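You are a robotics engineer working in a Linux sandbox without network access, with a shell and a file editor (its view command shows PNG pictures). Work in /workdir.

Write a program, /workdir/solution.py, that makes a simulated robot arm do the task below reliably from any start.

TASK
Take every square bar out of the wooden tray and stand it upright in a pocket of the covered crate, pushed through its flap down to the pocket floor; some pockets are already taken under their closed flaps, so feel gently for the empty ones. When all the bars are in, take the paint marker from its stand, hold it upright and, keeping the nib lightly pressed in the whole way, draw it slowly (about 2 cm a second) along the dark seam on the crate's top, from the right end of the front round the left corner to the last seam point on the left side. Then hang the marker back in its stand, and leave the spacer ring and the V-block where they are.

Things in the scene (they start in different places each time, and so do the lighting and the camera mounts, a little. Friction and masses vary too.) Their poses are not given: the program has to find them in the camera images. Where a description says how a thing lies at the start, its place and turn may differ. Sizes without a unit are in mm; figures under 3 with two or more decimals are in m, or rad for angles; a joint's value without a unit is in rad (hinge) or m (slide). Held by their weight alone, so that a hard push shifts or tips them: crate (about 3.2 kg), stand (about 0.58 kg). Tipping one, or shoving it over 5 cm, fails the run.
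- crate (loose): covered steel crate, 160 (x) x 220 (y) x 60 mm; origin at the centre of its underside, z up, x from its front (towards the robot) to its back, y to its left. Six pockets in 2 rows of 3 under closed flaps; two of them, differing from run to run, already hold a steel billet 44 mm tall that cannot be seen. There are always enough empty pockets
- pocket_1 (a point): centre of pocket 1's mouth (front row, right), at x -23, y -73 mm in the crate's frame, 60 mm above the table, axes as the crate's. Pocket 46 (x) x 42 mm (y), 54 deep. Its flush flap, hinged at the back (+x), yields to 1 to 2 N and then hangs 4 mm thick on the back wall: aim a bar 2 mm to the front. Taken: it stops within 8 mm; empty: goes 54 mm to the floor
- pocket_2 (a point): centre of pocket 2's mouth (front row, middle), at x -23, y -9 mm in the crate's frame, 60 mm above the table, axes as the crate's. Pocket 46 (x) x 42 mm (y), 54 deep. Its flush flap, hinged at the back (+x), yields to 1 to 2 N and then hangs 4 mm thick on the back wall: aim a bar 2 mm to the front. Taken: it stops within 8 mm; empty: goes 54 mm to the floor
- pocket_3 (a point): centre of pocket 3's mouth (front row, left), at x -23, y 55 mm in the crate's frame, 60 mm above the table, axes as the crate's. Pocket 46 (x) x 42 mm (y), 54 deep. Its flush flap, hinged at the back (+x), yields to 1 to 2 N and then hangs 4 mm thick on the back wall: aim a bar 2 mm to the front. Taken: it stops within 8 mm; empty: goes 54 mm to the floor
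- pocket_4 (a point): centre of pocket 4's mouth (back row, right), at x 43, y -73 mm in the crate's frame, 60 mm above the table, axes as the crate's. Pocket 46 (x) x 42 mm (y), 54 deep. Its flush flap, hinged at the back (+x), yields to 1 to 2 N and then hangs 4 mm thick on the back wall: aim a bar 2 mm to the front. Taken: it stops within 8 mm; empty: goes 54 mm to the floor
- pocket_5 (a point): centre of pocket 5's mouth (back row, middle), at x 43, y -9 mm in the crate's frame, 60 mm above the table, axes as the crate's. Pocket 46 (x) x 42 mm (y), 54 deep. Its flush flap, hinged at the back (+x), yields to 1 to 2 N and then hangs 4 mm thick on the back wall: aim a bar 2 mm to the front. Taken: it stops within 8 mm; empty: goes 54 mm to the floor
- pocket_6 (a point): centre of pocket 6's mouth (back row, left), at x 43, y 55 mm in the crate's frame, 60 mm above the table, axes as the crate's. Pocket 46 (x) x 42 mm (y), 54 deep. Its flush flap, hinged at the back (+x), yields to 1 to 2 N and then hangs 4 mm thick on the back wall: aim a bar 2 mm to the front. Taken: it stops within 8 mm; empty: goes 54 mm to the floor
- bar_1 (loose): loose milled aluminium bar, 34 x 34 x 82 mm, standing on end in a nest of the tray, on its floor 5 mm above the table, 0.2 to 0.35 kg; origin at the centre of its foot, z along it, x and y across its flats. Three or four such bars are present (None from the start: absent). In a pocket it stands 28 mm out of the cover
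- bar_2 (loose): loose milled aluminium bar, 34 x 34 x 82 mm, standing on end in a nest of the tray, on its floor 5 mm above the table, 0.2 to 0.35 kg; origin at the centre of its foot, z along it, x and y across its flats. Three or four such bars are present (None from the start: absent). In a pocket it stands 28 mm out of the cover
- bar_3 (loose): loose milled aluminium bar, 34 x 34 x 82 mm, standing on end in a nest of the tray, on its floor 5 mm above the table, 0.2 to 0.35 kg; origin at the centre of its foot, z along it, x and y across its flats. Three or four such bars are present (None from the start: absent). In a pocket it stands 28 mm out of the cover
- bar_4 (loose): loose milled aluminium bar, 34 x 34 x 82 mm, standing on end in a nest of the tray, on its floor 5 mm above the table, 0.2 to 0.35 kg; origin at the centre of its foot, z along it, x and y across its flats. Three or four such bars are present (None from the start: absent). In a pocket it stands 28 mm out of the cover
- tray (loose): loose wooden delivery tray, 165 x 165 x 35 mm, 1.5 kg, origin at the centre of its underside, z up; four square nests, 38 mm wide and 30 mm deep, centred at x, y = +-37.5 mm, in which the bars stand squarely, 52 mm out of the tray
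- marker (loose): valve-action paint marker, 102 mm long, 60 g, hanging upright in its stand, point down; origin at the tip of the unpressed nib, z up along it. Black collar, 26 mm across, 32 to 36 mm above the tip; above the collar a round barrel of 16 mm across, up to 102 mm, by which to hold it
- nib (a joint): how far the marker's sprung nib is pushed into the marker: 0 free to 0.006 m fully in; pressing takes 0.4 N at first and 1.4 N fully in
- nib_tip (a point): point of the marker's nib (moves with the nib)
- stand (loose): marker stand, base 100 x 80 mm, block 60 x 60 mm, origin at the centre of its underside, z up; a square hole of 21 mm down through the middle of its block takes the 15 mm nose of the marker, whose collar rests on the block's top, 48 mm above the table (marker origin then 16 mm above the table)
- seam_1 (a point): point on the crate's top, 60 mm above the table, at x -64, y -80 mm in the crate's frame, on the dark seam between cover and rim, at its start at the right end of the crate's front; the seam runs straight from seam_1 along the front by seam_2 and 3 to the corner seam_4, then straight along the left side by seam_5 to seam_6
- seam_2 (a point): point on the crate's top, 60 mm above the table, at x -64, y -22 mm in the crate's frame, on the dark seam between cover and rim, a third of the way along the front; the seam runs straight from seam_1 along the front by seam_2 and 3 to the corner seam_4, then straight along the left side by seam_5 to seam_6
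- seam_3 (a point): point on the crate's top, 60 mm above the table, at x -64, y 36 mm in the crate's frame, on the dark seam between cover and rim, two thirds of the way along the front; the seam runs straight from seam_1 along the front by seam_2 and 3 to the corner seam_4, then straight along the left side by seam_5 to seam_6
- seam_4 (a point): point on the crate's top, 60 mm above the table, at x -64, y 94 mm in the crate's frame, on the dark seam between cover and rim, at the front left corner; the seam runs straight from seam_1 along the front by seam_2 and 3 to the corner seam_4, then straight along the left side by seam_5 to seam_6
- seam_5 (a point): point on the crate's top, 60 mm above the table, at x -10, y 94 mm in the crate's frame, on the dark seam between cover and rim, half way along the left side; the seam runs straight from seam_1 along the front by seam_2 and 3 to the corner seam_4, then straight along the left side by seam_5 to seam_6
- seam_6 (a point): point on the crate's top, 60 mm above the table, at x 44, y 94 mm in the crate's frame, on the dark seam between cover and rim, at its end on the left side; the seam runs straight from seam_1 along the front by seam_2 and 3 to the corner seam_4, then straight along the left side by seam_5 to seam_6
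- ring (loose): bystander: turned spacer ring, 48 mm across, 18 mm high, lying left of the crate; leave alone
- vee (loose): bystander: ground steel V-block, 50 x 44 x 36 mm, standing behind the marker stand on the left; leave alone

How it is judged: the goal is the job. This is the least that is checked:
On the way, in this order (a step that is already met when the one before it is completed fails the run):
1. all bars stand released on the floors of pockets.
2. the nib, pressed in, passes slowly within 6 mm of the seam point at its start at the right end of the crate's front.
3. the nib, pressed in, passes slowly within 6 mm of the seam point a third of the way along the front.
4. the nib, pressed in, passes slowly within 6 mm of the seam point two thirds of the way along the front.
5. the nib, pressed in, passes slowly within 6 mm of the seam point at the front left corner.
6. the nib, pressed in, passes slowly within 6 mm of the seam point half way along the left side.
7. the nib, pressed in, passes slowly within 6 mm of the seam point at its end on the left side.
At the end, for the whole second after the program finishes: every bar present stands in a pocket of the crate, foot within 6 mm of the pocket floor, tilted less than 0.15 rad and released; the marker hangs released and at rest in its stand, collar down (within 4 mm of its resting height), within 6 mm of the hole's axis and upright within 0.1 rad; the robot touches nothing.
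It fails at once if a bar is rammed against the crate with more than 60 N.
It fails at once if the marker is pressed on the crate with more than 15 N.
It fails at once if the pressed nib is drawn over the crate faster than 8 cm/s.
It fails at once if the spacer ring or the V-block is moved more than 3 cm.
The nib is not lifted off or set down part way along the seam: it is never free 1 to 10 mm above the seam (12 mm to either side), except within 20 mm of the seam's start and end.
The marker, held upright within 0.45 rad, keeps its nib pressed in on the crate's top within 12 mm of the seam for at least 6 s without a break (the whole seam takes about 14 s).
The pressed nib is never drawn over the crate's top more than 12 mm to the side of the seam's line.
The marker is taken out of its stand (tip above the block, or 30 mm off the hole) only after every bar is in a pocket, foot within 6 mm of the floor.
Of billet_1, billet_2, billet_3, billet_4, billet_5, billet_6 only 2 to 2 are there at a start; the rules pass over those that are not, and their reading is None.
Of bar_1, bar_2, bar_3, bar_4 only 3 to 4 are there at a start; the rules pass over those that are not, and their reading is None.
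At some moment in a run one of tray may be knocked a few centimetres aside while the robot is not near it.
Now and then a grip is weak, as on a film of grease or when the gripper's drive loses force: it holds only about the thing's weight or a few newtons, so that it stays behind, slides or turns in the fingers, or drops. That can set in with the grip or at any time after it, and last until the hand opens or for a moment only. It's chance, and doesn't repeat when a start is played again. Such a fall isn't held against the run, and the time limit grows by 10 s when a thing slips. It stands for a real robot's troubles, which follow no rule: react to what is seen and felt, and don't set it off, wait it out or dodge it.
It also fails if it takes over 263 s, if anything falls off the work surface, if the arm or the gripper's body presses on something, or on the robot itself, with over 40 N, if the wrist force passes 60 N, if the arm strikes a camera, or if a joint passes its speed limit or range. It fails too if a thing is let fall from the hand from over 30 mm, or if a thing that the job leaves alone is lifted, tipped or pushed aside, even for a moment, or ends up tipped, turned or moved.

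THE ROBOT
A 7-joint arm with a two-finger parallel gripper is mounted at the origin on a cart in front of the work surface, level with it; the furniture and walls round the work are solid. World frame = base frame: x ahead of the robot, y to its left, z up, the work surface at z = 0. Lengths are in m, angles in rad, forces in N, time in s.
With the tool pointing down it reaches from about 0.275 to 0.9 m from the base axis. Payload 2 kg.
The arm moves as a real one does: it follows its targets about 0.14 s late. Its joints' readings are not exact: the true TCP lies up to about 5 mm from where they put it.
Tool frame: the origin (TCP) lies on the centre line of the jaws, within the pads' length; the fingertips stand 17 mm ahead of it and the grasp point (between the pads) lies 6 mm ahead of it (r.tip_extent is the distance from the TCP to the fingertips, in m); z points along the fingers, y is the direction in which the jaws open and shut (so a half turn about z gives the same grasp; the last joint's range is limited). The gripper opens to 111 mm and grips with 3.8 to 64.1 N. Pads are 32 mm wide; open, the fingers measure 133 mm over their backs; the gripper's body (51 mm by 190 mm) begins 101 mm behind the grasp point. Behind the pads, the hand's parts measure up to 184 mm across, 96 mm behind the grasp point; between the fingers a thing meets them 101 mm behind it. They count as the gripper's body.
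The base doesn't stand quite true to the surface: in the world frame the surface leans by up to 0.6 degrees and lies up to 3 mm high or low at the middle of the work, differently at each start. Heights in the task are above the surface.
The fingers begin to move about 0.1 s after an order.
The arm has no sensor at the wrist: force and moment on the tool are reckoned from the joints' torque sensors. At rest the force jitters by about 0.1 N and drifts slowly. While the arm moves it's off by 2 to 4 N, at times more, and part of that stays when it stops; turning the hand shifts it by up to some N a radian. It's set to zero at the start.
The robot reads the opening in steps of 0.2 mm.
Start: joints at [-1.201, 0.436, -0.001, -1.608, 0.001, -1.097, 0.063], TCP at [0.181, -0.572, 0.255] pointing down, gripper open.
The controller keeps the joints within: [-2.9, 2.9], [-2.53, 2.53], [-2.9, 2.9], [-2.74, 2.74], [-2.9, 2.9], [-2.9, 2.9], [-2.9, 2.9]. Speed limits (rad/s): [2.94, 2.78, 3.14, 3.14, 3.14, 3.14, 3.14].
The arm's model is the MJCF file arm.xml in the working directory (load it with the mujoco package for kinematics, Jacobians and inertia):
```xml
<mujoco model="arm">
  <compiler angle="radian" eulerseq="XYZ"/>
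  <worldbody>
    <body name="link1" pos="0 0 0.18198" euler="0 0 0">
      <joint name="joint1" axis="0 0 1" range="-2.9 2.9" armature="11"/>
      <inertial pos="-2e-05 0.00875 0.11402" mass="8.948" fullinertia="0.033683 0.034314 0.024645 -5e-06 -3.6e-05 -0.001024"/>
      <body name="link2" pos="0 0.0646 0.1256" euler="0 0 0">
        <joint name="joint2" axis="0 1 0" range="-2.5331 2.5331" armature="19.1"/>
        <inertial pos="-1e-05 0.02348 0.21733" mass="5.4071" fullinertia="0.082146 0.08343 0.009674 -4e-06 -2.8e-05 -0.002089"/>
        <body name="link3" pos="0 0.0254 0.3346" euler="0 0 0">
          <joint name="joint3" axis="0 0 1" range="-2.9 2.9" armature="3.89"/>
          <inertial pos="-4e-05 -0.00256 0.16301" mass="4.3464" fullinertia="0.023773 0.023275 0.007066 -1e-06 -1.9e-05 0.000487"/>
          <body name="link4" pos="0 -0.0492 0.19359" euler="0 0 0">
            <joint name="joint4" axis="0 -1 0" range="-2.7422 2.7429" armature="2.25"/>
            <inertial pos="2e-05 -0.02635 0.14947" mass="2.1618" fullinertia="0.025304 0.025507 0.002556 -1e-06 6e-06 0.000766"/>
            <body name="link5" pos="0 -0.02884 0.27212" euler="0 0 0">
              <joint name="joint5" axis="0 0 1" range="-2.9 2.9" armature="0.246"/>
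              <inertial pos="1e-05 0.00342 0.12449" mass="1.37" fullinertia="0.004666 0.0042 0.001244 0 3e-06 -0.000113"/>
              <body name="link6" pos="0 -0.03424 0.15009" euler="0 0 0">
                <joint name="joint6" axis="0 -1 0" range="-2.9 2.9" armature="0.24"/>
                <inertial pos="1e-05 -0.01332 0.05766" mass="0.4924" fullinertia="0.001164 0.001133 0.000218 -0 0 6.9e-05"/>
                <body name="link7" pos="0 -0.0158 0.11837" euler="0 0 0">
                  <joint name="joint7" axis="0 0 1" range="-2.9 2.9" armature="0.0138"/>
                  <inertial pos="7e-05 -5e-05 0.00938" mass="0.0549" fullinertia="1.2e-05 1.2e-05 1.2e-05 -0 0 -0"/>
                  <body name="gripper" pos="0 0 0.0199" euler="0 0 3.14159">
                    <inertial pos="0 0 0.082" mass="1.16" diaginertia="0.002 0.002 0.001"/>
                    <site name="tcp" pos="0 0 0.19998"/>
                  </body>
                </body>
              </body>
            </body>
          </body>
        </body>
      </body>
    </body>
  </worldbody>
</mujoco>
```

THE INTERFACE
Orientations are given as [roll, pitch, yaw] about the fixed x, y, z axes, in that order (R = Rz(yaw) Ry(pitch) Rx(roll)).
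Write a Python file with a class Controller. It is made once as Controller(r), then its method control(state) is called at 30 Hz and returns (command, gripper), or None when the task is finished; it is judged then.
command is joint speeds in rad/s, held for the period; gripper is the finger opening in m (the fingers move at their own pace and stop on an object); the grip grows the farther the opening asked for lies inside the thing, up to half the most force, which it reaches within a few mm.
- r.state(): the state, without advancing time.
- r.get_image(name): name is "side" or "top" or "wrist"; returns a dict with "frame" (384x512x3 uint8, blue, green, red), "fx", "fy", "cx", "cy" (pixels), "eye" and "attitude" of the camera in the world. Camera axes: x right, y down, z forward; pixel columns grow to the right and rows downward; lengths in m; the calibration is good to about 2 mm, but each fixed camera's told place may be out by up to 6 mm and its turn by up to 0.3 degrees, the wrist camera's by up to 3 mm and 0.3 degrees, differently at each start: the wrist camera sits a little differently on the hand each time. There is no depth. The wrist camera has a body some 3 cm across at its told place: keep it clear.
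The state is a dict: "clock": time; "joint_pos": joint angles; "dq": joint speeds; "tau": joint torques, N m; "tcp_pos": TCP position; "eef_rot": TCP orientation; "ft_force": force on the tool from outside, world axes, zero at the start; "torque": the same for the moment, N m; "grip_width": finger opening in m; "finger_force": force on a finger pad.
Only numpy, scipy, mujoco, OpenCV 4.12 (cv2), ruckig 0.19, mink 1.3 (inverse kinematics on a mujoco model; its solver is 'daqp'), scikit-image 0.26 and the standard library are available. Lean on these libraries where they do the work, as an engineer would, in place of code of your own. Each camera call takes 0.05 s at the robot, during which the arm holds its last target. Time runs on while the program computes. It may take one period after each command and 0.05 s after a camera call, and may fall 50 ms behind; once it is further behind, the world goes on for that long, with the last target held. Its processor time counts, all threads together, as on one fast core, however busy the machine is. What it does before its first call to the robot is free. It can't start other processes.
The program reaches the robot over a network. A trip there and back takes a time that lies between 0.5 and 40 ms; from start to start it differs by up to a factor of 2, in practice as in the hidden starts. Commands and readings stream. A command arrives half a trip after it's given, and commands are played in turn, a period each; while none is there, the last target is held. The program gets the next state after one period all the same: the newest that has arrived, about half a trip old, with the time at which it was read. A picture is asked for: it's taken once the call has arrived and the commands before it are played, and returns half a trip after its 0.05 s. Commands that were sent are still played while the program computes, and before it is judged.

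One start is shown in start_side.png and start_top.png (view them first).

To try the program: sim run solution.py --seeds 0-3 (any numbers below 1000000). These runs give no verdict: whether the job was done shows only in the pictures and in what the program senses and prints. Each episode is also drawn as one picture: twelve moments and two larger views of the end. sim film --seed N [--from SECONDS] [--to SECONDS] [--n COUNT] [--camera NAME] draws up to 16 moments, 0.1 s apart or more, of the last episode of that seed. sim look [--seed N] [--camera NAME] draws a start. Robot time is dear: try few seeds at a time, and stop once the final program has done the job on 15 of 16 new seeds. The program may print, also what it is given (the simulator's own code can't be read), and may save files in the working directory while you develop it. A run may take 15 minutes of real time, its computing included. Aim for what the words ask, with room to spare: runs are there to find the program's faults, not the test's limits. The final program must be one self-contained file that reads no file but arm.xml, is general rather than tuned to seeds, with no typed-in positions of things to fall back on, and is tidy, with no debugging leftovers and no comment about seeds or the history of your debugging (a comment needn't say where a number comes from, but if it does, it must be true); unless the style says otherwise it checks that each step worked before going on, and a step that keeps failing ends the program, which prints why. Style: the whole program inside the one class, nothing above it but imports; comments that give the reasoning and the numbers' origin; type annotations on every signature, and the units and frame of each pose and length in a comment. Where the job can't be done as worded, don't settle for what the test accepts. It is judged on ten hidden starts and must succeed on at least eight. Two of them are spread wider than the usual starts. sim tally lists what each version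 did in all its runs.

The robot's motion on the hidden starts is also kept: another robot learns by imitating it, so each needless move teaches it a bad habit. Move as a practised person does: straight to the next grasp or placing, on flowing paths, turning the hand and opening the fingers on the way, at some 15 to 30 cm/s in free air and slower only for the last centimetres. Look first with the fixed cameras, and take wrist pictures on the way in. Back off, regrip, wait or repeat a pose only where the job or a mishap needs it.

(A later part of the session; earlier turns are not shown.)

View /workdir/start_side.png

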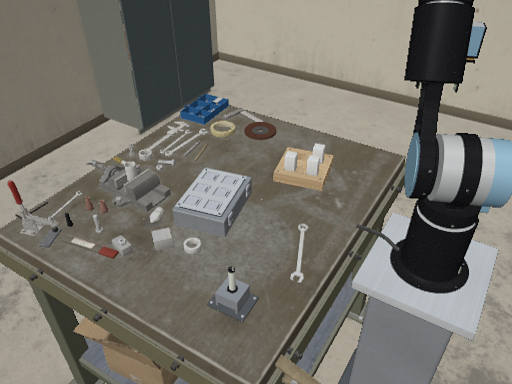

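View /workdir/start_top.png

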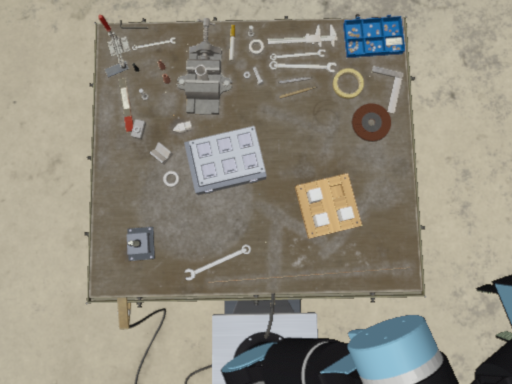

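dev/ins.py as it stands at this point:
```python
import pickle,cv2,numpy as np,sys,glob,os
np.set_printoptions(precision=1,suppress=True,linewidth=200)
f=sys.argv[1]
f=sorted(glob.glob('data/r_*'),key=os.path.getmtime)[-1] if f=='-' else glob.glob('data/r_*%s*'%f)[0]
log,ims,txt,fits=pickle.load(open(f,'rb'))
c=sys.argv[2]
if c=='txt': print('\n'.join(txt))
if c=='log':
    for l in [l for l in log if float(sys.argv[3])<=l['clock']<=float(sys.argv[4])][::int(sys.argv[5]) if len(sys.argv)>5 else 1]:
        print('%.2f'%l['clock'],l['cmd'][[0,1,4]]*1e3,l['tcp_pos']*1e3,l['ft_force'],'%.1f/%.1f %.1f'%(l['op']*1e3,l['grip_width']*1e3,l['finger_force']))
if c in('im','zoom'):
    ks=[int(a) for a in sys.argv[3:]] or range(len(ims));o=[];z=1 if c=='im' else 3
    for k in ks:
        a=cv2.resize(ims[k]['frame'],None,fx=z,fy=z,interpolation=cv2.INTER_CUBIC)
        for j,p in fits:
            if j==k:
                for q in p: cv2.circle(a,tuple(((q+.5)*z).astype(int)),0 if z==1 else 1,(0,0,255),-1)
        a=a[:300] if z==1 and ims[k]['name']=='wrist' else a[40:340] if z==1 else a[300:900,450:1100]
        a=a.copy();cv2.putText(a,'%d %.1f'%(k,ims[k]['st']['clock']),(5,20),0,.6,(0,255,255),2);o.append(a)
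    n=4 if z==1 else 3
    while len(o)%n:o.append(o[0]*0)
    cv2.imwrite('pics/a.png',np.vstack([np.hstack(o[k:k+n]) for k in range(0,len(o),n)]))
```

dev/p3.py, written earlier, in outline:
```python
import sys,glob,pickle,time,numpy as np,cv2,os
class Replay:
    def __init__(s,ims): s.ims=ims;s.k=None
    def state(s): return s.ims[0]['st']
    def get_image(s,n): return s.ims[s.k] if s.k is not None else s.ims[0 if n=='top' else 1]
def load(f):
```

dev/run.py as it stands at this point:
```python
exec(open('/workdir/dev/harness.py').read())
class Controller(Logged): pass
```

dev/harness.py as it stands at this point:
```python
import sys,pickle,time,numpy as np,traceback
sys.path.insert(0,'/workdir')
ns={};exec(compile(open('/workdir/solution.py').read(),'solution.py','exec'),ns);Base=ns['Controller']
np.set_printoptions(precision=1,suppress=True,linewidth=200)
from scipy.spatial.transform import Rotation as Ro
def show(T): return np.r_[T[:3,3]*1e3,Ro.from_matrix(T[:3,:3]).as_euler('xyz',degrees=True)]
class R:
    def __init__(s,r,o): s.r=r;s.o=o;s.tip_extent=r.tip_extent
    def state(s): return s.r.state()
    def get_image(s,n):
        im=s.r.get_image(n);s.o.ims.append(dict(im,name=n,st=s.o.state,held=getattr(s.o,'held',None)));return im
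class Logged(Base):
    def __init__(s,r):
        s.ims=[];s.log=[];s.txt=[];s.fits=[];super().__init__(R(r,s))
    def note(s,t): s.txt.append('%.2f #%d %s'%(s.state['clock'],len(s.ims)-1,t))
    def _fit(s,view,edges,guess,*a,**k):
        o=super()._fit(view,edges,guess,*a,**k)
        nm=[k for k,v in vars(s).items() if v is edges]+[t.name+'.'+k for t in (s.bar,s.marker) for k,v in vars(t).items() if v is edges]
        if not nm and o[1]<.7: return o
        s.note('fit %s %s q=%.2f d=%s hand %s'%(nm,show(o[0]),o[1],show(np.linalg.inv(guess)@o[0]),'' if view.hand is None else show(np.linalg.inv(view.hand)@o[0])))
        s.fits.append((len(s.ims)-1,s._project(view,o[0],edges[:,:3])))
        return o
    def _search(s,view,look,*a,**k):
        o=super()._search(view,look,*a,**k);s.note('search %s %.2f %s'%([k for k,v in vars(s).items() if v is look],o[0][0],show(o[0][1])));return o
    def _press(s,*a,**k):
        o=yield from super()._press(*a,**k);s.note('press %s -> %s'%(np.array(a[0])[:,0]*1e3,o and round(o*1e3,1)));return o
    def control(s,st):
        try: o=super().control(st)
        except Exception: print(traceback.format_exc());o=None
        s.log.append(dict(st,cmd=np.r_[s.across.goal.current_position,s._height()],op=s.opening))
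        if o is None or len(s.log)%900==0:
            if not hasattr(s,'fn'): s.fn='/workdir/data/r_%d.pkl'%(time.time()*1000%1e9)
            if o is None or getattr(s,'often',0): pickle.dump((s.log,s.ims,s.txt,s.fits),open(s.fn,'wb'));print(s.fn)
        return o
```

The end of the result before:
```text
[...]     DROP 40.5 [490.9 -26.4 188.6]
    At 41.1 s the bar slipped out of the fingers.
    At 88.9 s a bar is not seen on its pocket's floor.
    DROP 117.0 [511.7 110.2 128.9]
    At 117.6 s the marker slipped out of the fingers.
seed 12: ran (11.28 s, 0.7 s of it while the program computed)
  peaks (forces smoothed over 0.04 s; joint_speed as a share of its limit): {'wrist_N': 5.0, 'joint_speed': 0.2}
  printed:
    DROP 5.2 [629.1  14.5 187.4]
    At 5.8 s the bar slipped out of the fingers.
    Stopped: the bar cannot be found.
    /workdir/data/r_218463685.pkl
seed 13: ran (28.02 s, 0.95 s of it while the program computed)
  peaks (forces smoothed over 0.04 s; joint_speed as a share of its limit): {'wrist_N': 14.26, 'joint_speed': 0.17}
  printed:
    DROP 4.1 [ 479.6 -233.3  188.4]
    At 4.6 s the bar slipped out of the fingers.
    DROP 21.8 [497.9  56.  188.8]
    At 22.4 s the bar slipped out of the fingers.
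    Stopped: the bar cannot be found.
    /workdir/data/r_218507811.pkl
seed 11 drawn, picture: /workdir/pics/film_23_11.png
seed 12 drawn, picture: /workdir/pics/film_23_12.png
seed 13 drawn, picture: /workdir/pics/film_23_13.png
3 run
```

```bash
cd /workdir; python dev/ins.py 463685 txt | awk '$1>5' | cut -c1-150 | grep -v search; python dev/ins.py 463685 im; cp pics/a.png pics/b.png; python dev/ins.py 507811 im;  python dev/ins.py 507811 txt | awk '$1>22' | cut -c1-150| grep -v search; sim film --seed 11 --from 116.5 --to 121 --n 12
```

View /workdir/pics/b.png

View /workdir/pics/a.png

View /workdir/pics/film_23_11.png

```text
5.34 #6 fit ['bar.held_edges'] [636.5  26.2 187.7   0.1  -0.  -10.5] q=0.70 d=[ 0.4 -0.   1.4  0.  -0.1  0. ] hand [-0.1  0.1  1.4  0.  -0.6  0. ]
5.34 #6 fit ['bar.held_edges'] [627.3  27.9 187.    0.1  -7.5 -10.5] q=0.60 d=[-8.9  0.   1.9  0.  -0.7  0. ] hand [-9.5  0.1  0.6  0.  -8.1  0. ]
5.34 #6 fit ['bar.held_edges'] [635.3  26.3 186.8   0.1   6.7 -10.5] q=0.62 d=[-0.9 -0.   0.4  0.  -0.2  0. ] hand [-1.3  0.   0.5  0.   6.1  0. ]
5.34 #6 fit ['bar.held_edges'] [634.3  26.6 187.6   0.1 -13.6 -10.5] q=0.58 d=[-1.5  0.   1.9  0.   0.7  0. ] hand [ -2.4   0.1   1.3   0.  -14.2   0.
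5.34 #6 fit ['bar.held_edges'] [629.3  27.5 188.8   0.1  12.1 -10.5] q=0.60 d=[-7.3 -0.   0.5  0.  -2.3 -0. ] hand [-7.5  0.1  2.4  0.  11.5  0. ]
5.34 #6 fit ['bar.held_edges'] [625.9  28.4 188.4   0.1 -21.5 -10.5] q=0.45 d=[-8.8  0.3  6.2  0.   1.3  0. ] hand [-11.    0.4   2.    0.  -22.1   0.
5.34 #6 fit ['bar.held_edges'] [629.4  27.4 189.3   0.1  18.8 -10.5] q=0.40 d=[-7.4 -0.  -0.1  0.  -4.2 -0. ] hand [-7.3  0.1  2.9  0.  18.2  0. ]
5.34 #6 fit ['crate_edges'] [587.5 -17.8  62.2   0.2  -0.7  -9.9] q=1.00 d=[-1.2  0.6 -1.4 -0.1 -0.4  0.1] hand [ -39.   -52.3 -124.5    0.1   -1.3   
6.70 #7 fit [] [618.9  -0.4  96.    0.7   1.4  84. ] q=0.75 d=[-0.5 -1.2 -0.1  0.7  1.4 -4. ] hand [-13.6 -32.7 -94.3   0.8   1.4  93.9]
8.12 #8 fit [] [824.1 124.  149.3  -0.2  -5.   87.7] q=0.70 d=[-2.  -0.2  5.1 -0.2 -5.   7.7] hand [ 167.7  125.4 -150.9   -0.2   -5.    97.5]
8.12 #8 fit [] [623.5   3.3 121.    3.5  25.   87.6] q=0.75 d=[-4.3 -6.1 13.6  0.5  2.2  6.9] hand [  -9.2  -27.9 -179.1    3.5   25.    97.5]
8.12 #8 fit [] [ 558.  -214.4  105.2    0.     4.7  144.1] q=0.76 d=[ -3.5  -5.2  -3.2  -0.  -18.2   0.1] hand [ -36.5 -253.6 -194.9    0.     4.7  15
8.12 #8 fit [] [839.7 159.1 105.9  -1.3  -2.5  87. ] q=0.75 d=[-3.3  8.5  9.7 -1.3 -2.5 -1. ] hand [ 177.1  162.6 -194.3   -1.3   -2.5   96.8]
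9.68 #9 fit [] [374.   76.1 114.8   9.1  42.8 133.3] q=0.78 d=[ 1.3 -2.1  1.3  0.   0.6  9.7] hand [-122.    58.9 -185.1    9.1   42.8  130.7]
22.02 #15 fit ['bar.held_edges'] [507.2  87.5 197.8   0.   -1.4  -7.2] q=0.59 d=[12.3  1.  10.3  0.  -1.3 -0. ] hand [10.7  1.3  8.9 -0.  -1.5 -0. ]
22.02 #15 fit ['bar.held_edges'] [508.5  86.4 192.7   0.  -14.9  -7.2] q=0.50 d=[14.1  0.1  3.7  0.  -8.   0. ] hand [ 12.2   0.4   3.8  -0.  -15.   -
22.02 #15 fit ['bar.held_edges'] [502.2  86.9 218.5   0.    7.3  -7.2] q=0.44 d=[ 3.8 -0.2 31.5  0.   0.5 -0. ] hand [ 5.9  0.1 29.6 -0.   7.2 -0. ]
22.02 #15 fit ['bar.held_edges'] [508.5  86.4 192.7   0.  -14.9  -7.2] q=0.50 d=[14.2  0.1  2.   0.  -0.5  0. ] hand [ 12.2   0.4   3.8  -0.  -15.   -
22.02 #15 fit ['bar.held_edges'] [510.5  85.8 219.1   0.   13.4  -7.2] q=0.43 d=[ 7.9 -0.3 34.2  0.  -0.8  0. ] hand [14.2 -0.  30.2 -0.  13.3 -0. ]
22.02 #15 fit ['bar.held_edges'] [486.4  90.4 193.7   0.  -18.5  -7.2] q=0.46 d=[-6.   1.2  9.8  0.   4.5 -0. ] hand [-10.2   1.5   4.8   0.  -18.6  -
22.02 #15 fit ['bar.held_edges'] [469.2  91.1 160.2   0.   20.1  -7.2] q=0.09 d=[-12.6  -0.2 -35.7   0.   -2.7  -0. ] hand [-27.3   0.  -28.7  -0.   2
22.02 #15 fit ['crate_edges'] [510.4  33.8  60.7   0.1   0.1  -7.7] q=0.98 d=[-1.5  0.6 -0.8 -0.2  0.2 -0.1] hand [  20.8  -51.6 -128.2    0.1   -0.  
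23.51 #16 fit [] [640.1 290.4  86.   -6.    0.1  80.6] q=0.74 d=[-0.1  4.6  3.3 -6.   0.1  0.6] hand [ 135.2  217.8 -103.5   -6.1    0.1   88.2]
24.82 #17 fit [] [629.8 264.1 155.4  -5.    3.5  81.9] q=0.72 d=[-8.   4.1 12.7 -5.   3.5  1.9] hand [ 128.4  190.8 -144.5   -5.     3.5   89.5]
26.47 #18 fit [] [199.2 112.6 109.1 -13.5 -43.2  60.1] q=0.71 d=[ 2.1 -1.9 -7.7  0.1 -1.9 14.5] hand [-129.9   72.7 -190.9  -13.5  -43.2   49.2]
picture: /workdir/pics/part_0_11.png
```

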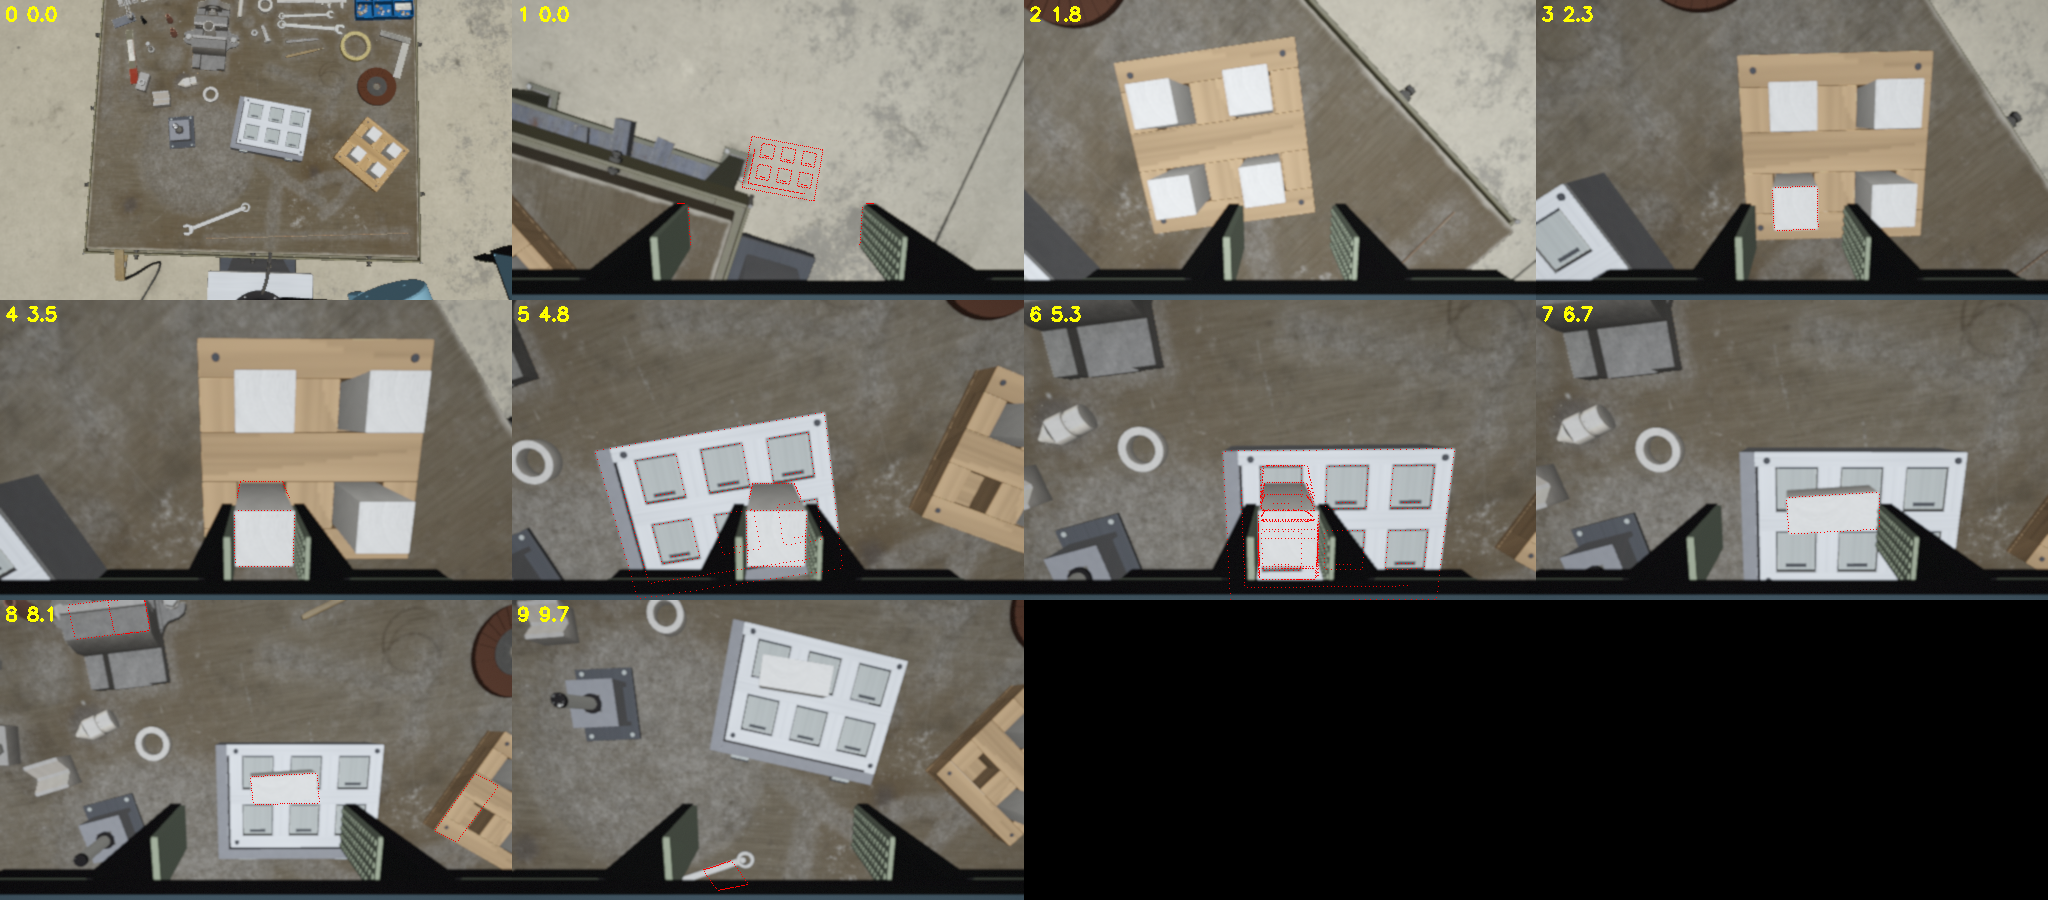

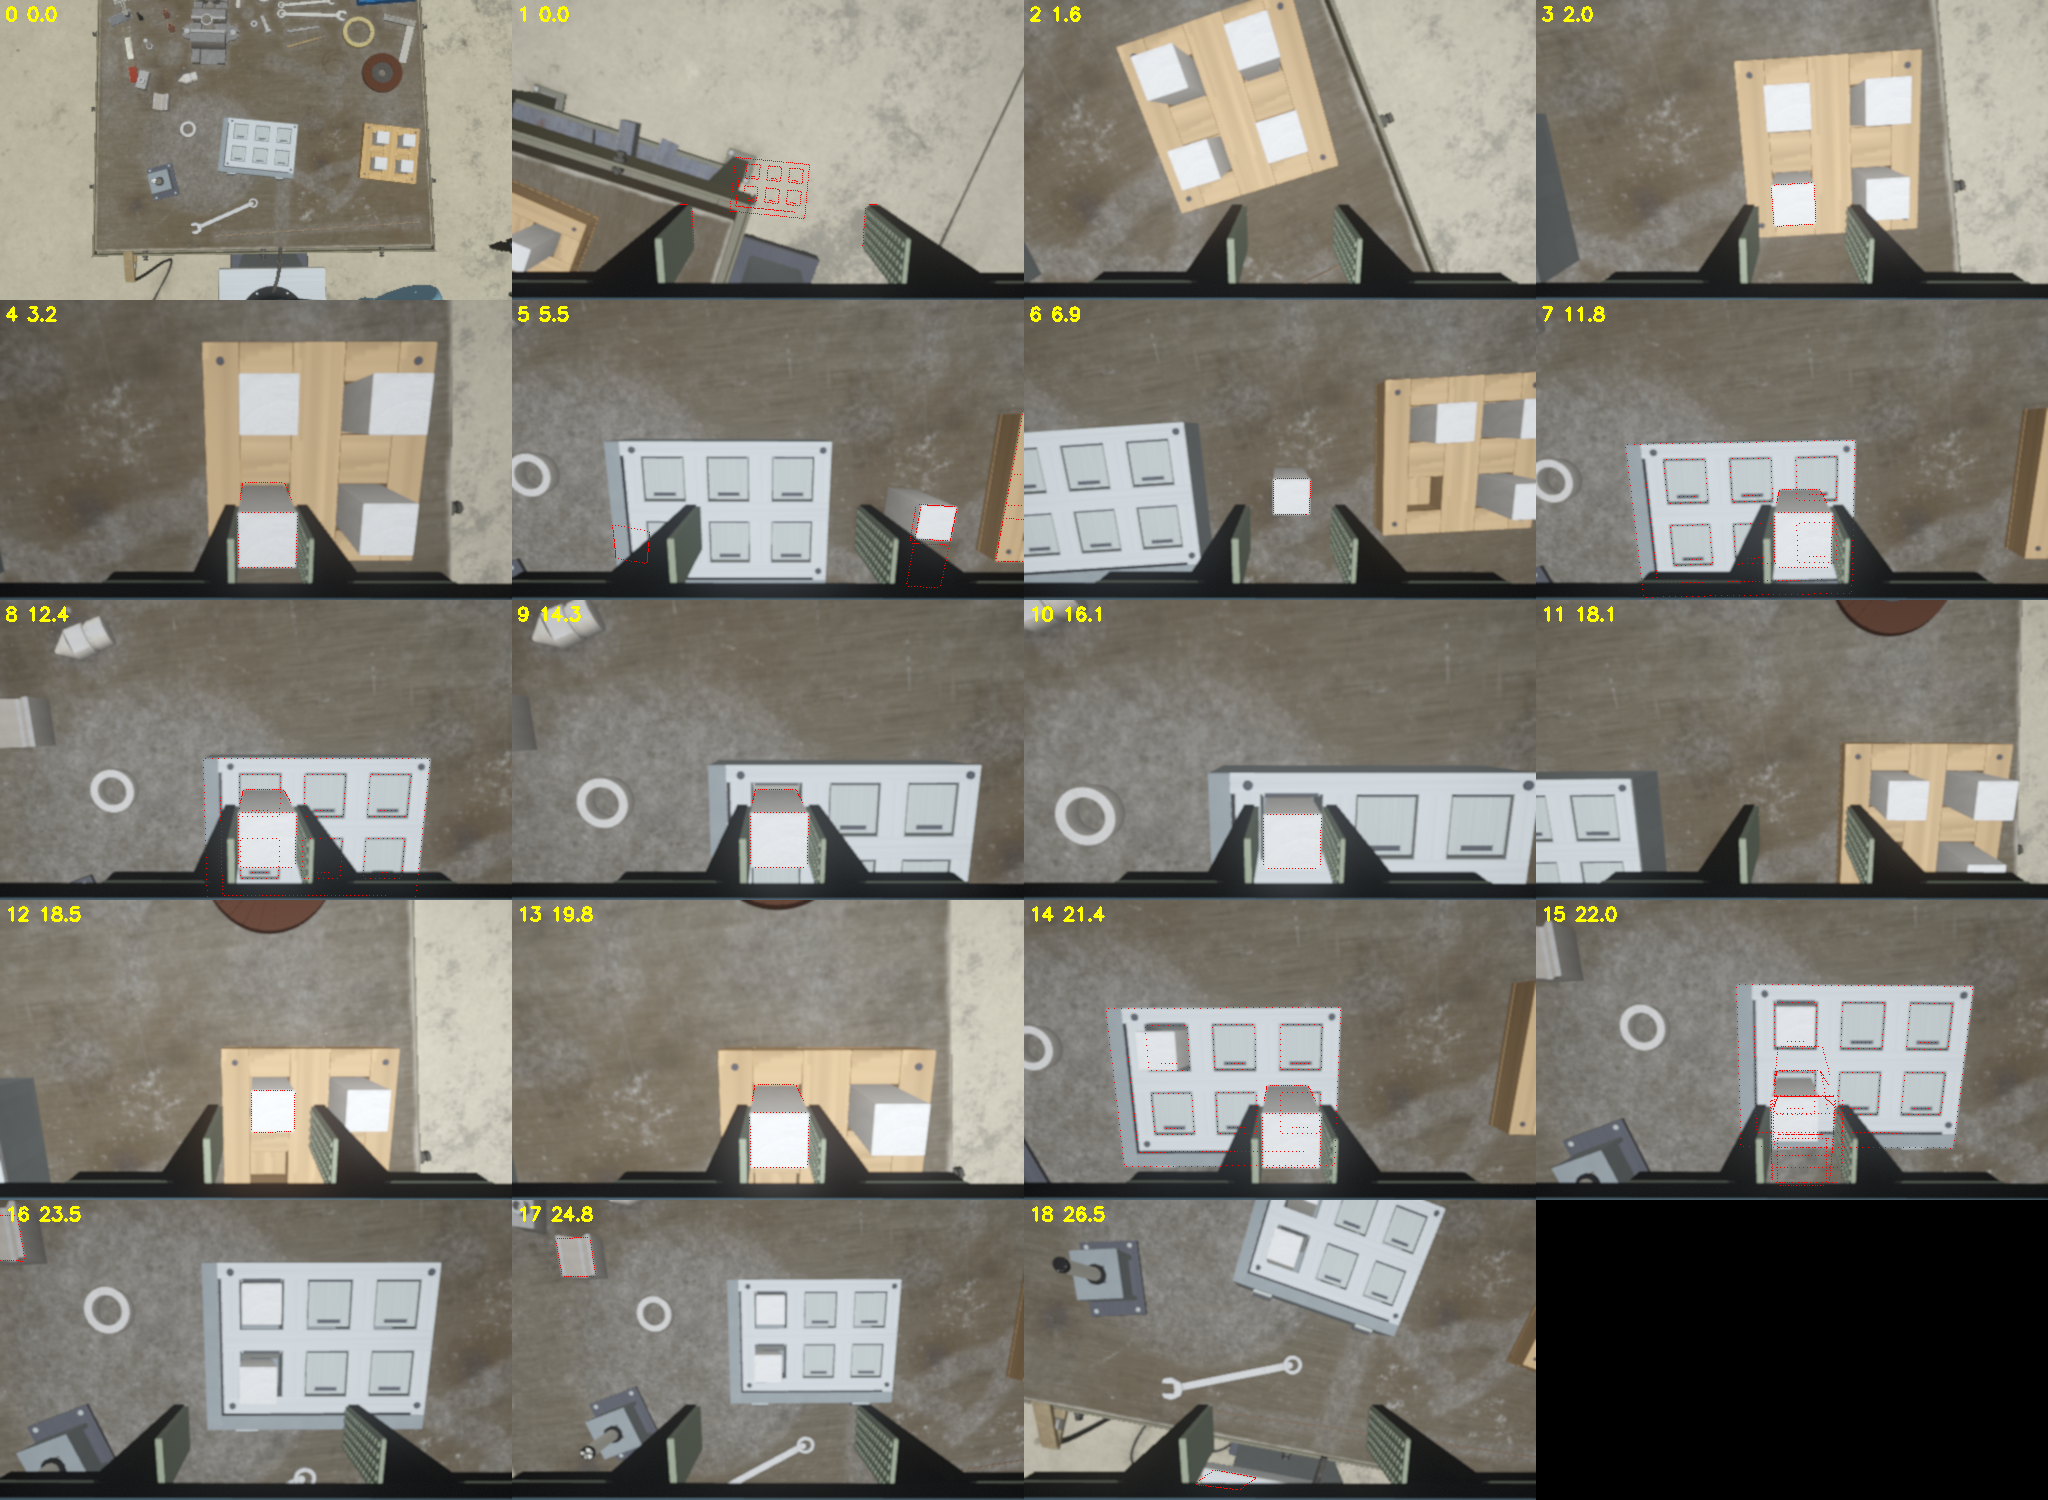

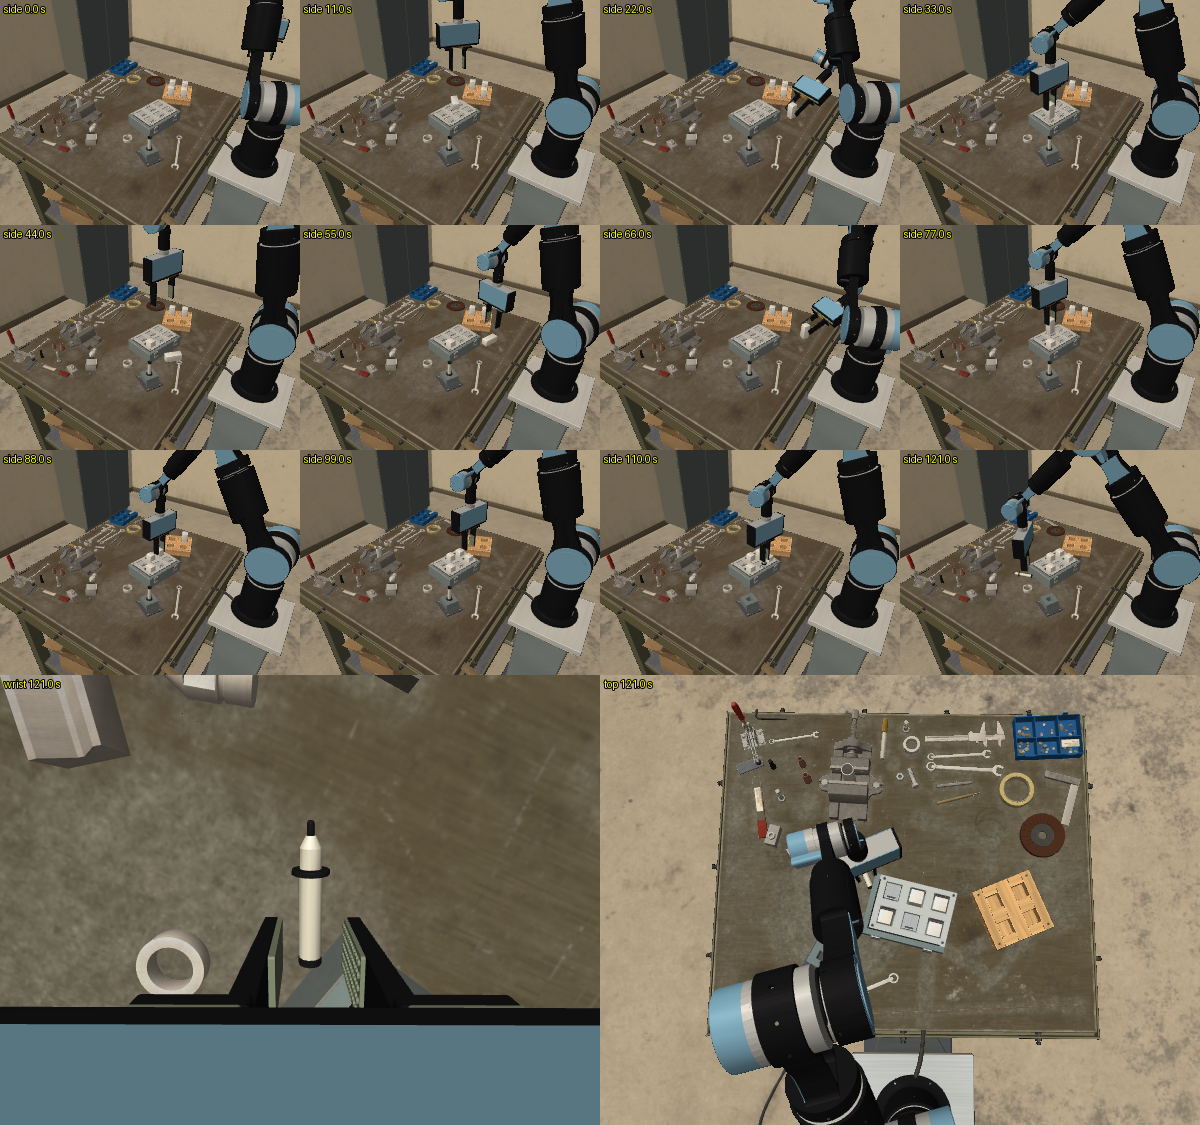

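View /workdir/pics/part_0_11.png

```bash
cd /workdir; sim film --seed 11 --from 117 --to 121 --n 8 --camera wrist;  sim film --seed 11 --from 30 --to 36 --n 8 --camera wrist; ls -t pics | head -3
```

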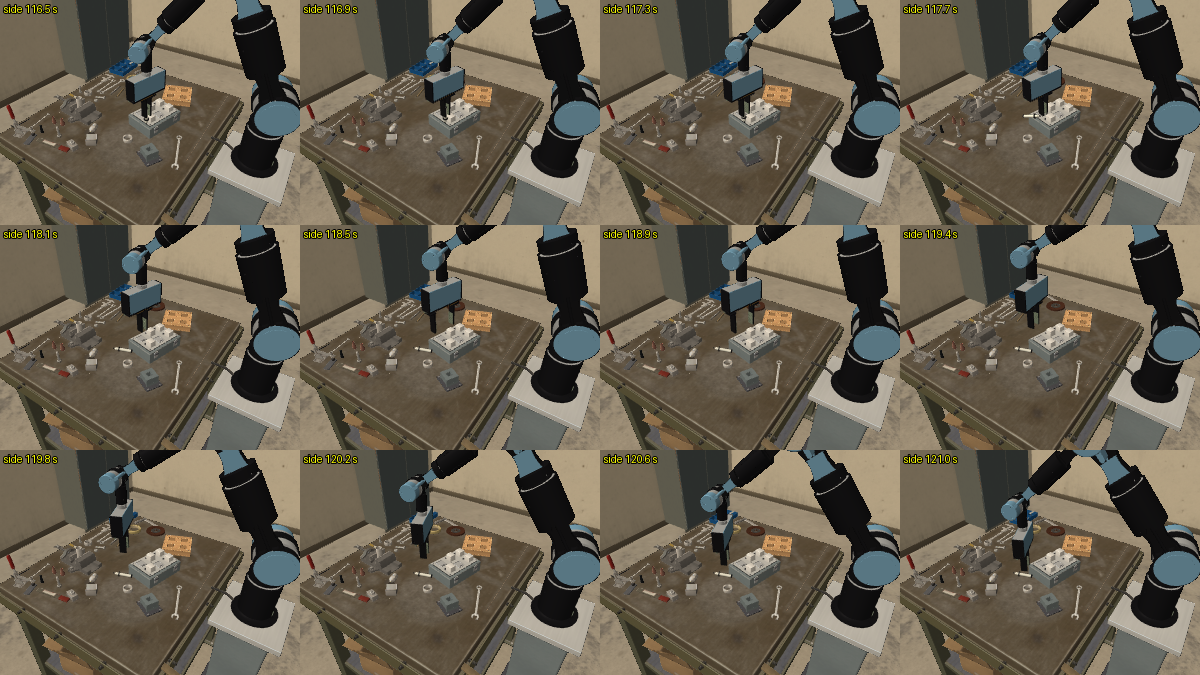

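```text
picture: /workdir/pics/part_1_11.png
picture: /workdir/pics/part_2_11.png
part_2_11.png
part_1_11.png
part_0_11.png
```

View /workdir/pics/part_1_11.png

View /workdir/pics/part_2_11.png

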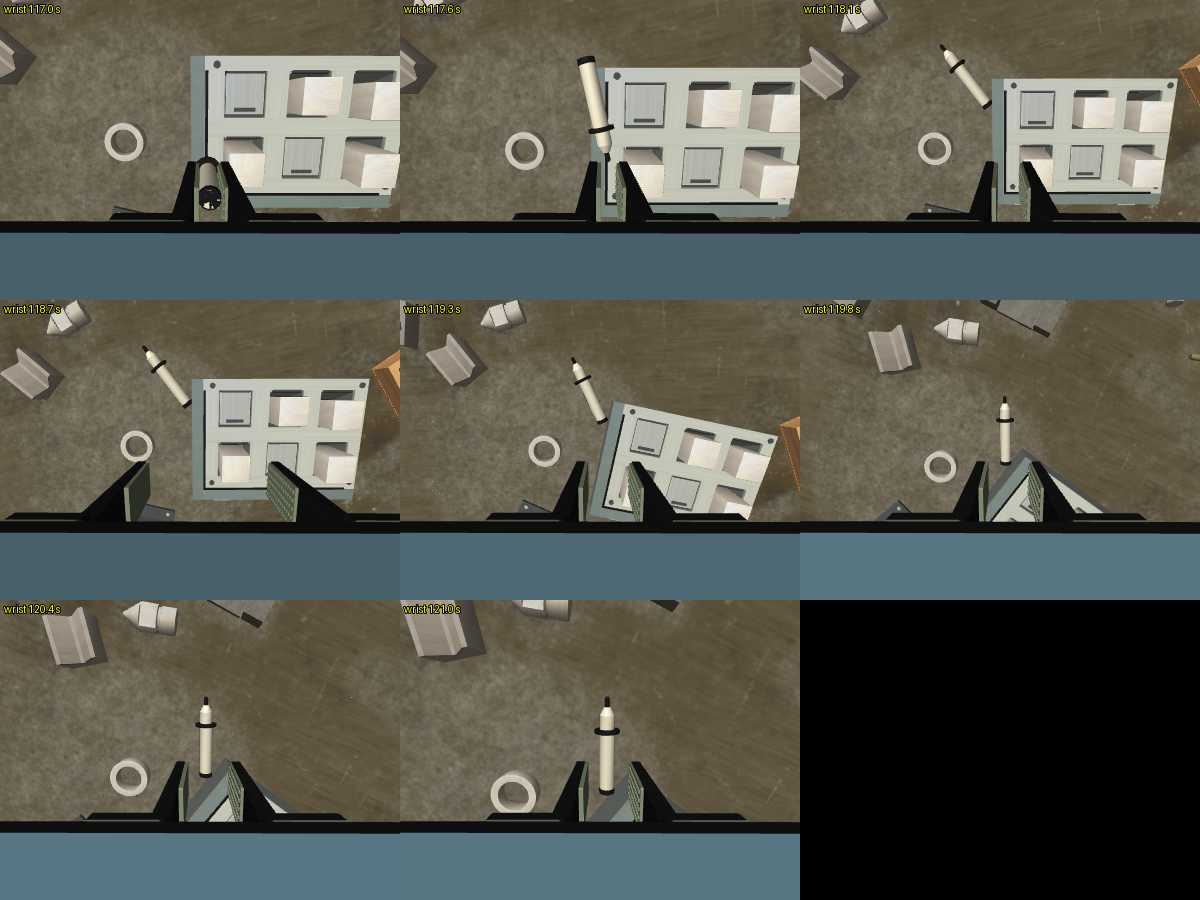

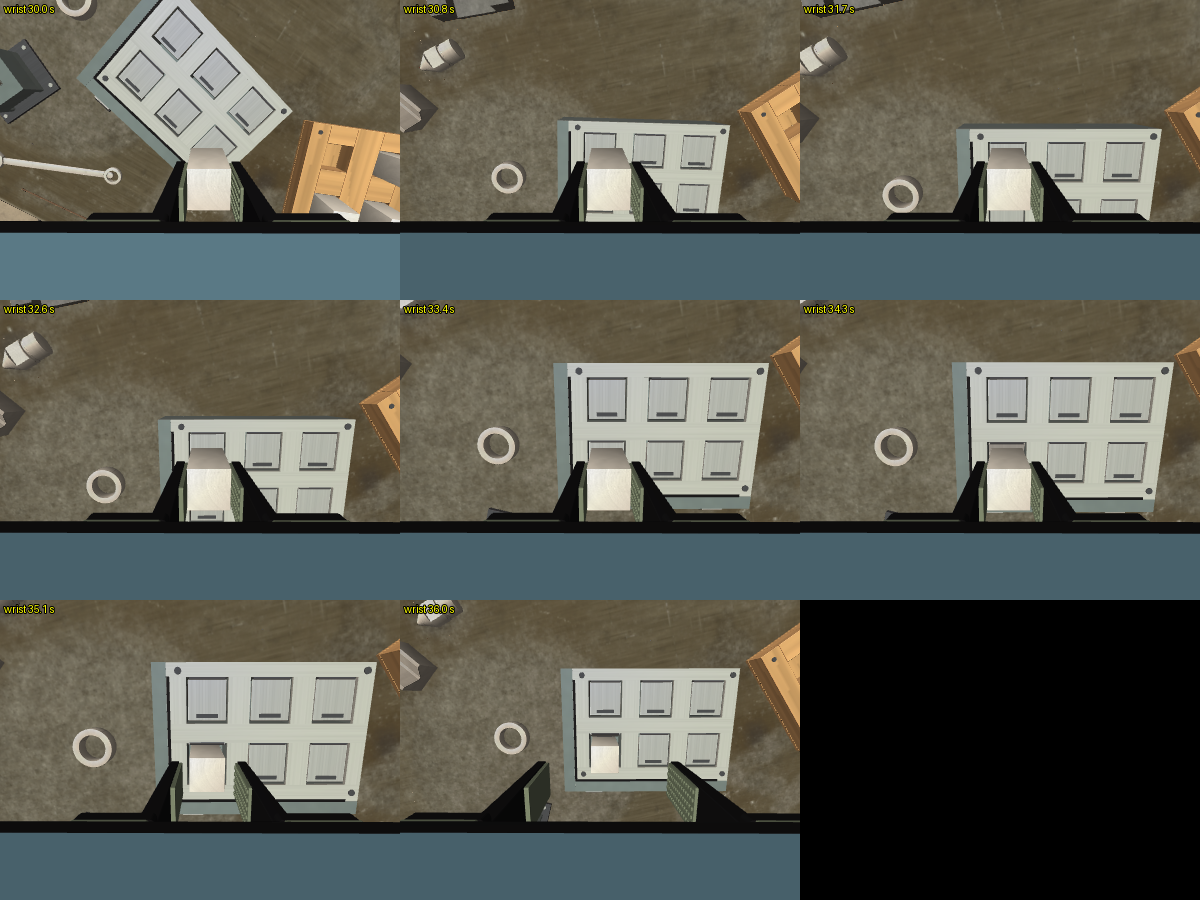

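```bash
cd /workdir; python - <<'E'
h=open('/workdir/dev/harness.py').read()
h=h.replace("if o is None or len(s.log)%900==0:","if o is None or (np.linalg.norm(st['ft_force'])>35 and not hasattr(s,'fn')):").replace("if o is None or getattr(s,'often',0): pickle","pickle")
open('/workdir/dev/harness.py','w').write(h)
E
cat > dev/p8.py <<'E'
import sys;sys.path.insert(0,'dev')
from p3 import *
for f in sys.argv[1:]:
    c,view,ims,txt,log=load(f);c.thing=c.bar;o=[]
    for k,im in enumerate(ims):
        if im['held'] is not None and .03<im['st']['grip_width']<.0345:
            c.held=c._pose(z=-.077);v=view(k);n=len(c.txt);s=c._see_held(v)
            d=c._project(v,v.hand@c.held,np.array([.017,0,.082]))[1]
            o.append('%d:%s %s r%.1f%s'%(k,show(c.held)[[0,2,4]],c.txt[n].split('q=')[1][:4],d,'!' if s else ''))
    print(f,'  '.join(o))
E
python dev/p8.py 625642 624622 622741 627547 721437 725808 731215 728155 834442 463685 507811
```

```text
625642 4:[  1.1 -76.3  -0.8] 0.89 r211.4  5:[  1.1 -76.1  -0.8] 0.81 r211.4  9:[  0.9 -75.7  -0.8] 0.89 r211.9  10:[  0.9 -75.6  -0.8] 0.90 r211.9  14:[  0.9 -76.1  -0.9] 0.90 r212.1  15:[  0.8 -76.2  -0.9] 0.91 r212.2
624622 4:[ -0.2 -77.9   0. ] 0.98 r208.0  5:[ -0.1 -77.6  -0. ] 0.83 r208.0  6:[ -0.1 -77.6  -0. ] 0.91 r208.0  10:[ -0.5 -77.3   0.1] 0.97 r208.5  11:[ -0.4 -77.4   0.1] 0.99 r208.5  12:[ -0.4 -77.4   0.1] 0.87 r208.4  16:[ -1.7 -77.2   0.9] 0.88 r208.4  17:[ -0.4 -77.1   0. ] 0.94 r208.5
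622741 4:[ -0.3 -77.2  -0.1] 0.94 r206.4  5:[ -0.3 -77.6  -0.2] 0.86 r206.4  9:[ -0.9 -77.3  -0.2] 0.93 r207.5  10:[ -0.9 -77.4  -0.2] 0.90 r207.5  11:[ -0.9 -77.3  -0.2] 0.94 r207.5  15:[ -0.2 -77.3  -0.2] 0.85 r206.5  16:[ -0.3 -77.7  -0.2] 0.77 r206.4
627547 4:[  0.1 -77.3  -0. ] 0.92 r211.4  5:[  0.  -77.7  -0.1] 0.93 r211.5  6:[  0.2 -76.9  -0.1] 0.85 r211.5  10:[  0.1 -76.9   0.1] 0.99 r211.4  11:[  0.2 -76.9   0. ] 0.93 r211.4  15:[ -1.5 -77.6   0.1] 0.97 r213.8  16:[ -1.5 -77.8   0. ] 0.85 r213.7
721437 4:[ -0.  -78.3  -0.1] 0.77 r210.8  5:[  0.  -78.   -0.1] 0.83 r210.8  9:[  0.1 -77.8   0. ] 0.97 r210.5  10:[  0.2 -77.9  -0.1] 0.90 r210.5  14:[  0.3 -77.6  -0.2] 0.83 r210.7  15:[  0.2 -77.7  -0.1] 0.92 r210.7  16:[  0.5 -77.7  -0.5] 0.89 r211.2  20:[ -0.4 -77.8   0.3] 0.78 r210.6  21:[  0.2 -77.8  -0.1] 0.92 r210.6
725808 4:[ -1.1 -77.5  -0. ] 0.93 r213.2  5:[ -0.9 -76.6  -0. ] 0.79 r213.3  9:[ -0.5 -77.5  -0.1] 0.93 r212.2  10:[ -0.4 -77.4  -0.1] 0.91 r212.2  14:[ -0.2 -76.6   0. ] 0.93 r212.1  15:[ -0.1 -76.5  -0. ] 0.91 r212.1  19:[ -0.1 -76.2  -0.1] 0.91 r212.4  20:[ -0.2 -76.5  -0.1] 0.79 r212.3
731215 4:[ -0.8 -77.4  -0.2] 0.99 r212.0  5:[ -0.7 -77.   -0.2] 0.90 r212.1  6:[ -0.7 -77.3  -0.3] 0.89 r212.1  10:[ -0.5 -77.   -0.1] 0.94 r211.4  11:[ -0.4 -76.9  -0.2] 0.90 r211.4  12:[ -0.4 -77.1  -0.2] 0.88 r211.4  16:[ -0.9 -77.8  -0. ] 0.99 r211.6  17:[ -0.9 -78.2  -0.1] 0.79 r211.6  21:[ -0.6 -76.7  -0.1] 0.98 r211.8  22:[ -0.5 -76.6  -0.2] 0.90 r211.8
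728155 4:[ -0.5 -77.3  -0.1] 0.92 r212.8  5:[ -0.4 -77.4  -0.2] 0.86 r212.8  6:[ -0.3 -76.6  -0.6] 0.92 r214.2  10:[ -1.  -77.2  -0.1] 0.99 r213.8  11:[ -1.  -77.3  -0.1] 0.93 r213.8  15:[ -1.  -76.6  -0.2] 1.00 r214.2  16:[ -0.9 -76.6  -0.2] 0.79 r214.1  17:[ -1.  -76.8  -0.2] 0.95 r214.1
834442 4:[  0.5 -76.6  -0.8] 0.86 r211.7  5:[ -0.6 -77.4  -0.2] 0.97 r211.6  6:[ -0.5 -77.2  -0.2] 0.90 r211.6  7:[  4.3 -81.5  -2.8] 0.71 r208.2!  8:[  3.2 -81.6  -2.1] 0.84 r208.1!  12:[ -0.4 -77.7  -0.2] 0.88 r211.1  13:[ -0.4 -77.5  -0.1] 0.94 r211.0  14:[ -0.3 -77.6  -0.2] 0.92 r211.0  15:[ -0.3 -77.7  -0.2] 0.87 r211.0  16:[ -0.2 -77.6  -0.3] 0.83 r211.0  23:[ -1.4 -80.2   0.3] 1.00 r210.5  24:[ -1.1 -80.4   0.1] 0.91 r210.4  25:[ -0.9 -80.2  -0.1] 0.82 r210.5  29:[  0.8 -76.4  -0.5] 0.89 r210.5  30:[  0.  -76.7  -0. ] 0.99 r210.5  31:[  0.3 -76.6  -0.2] 0.90 r210.5  32:[  0.3 -76.9  -0.3] 0.83 r210.5
463685 4:[  2.3 -75.8  -1.7] 0.84 r210.4  5:[  0.3 -77.   -0.6] 0.81 r210.3  6:[-23.6 -75.5  15.6] 0.70 r210.2!
507811 4:[  1.6 -76.9  -1.6] 0.84 r212.2  7:[ -5.4 -81.5   2.1] 0.93 r212.1!  8:[ -5.3 -81.2   2.1] 0.85 r212.2!  9:[ -5.2 -81.3   2. ] 0.66 r212.3!  13:[ -0.6 -77.8  -0.5] 0.85 r212.5  14:[ -1.2 -78.4  -0.2] 0.98 r212.6
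```

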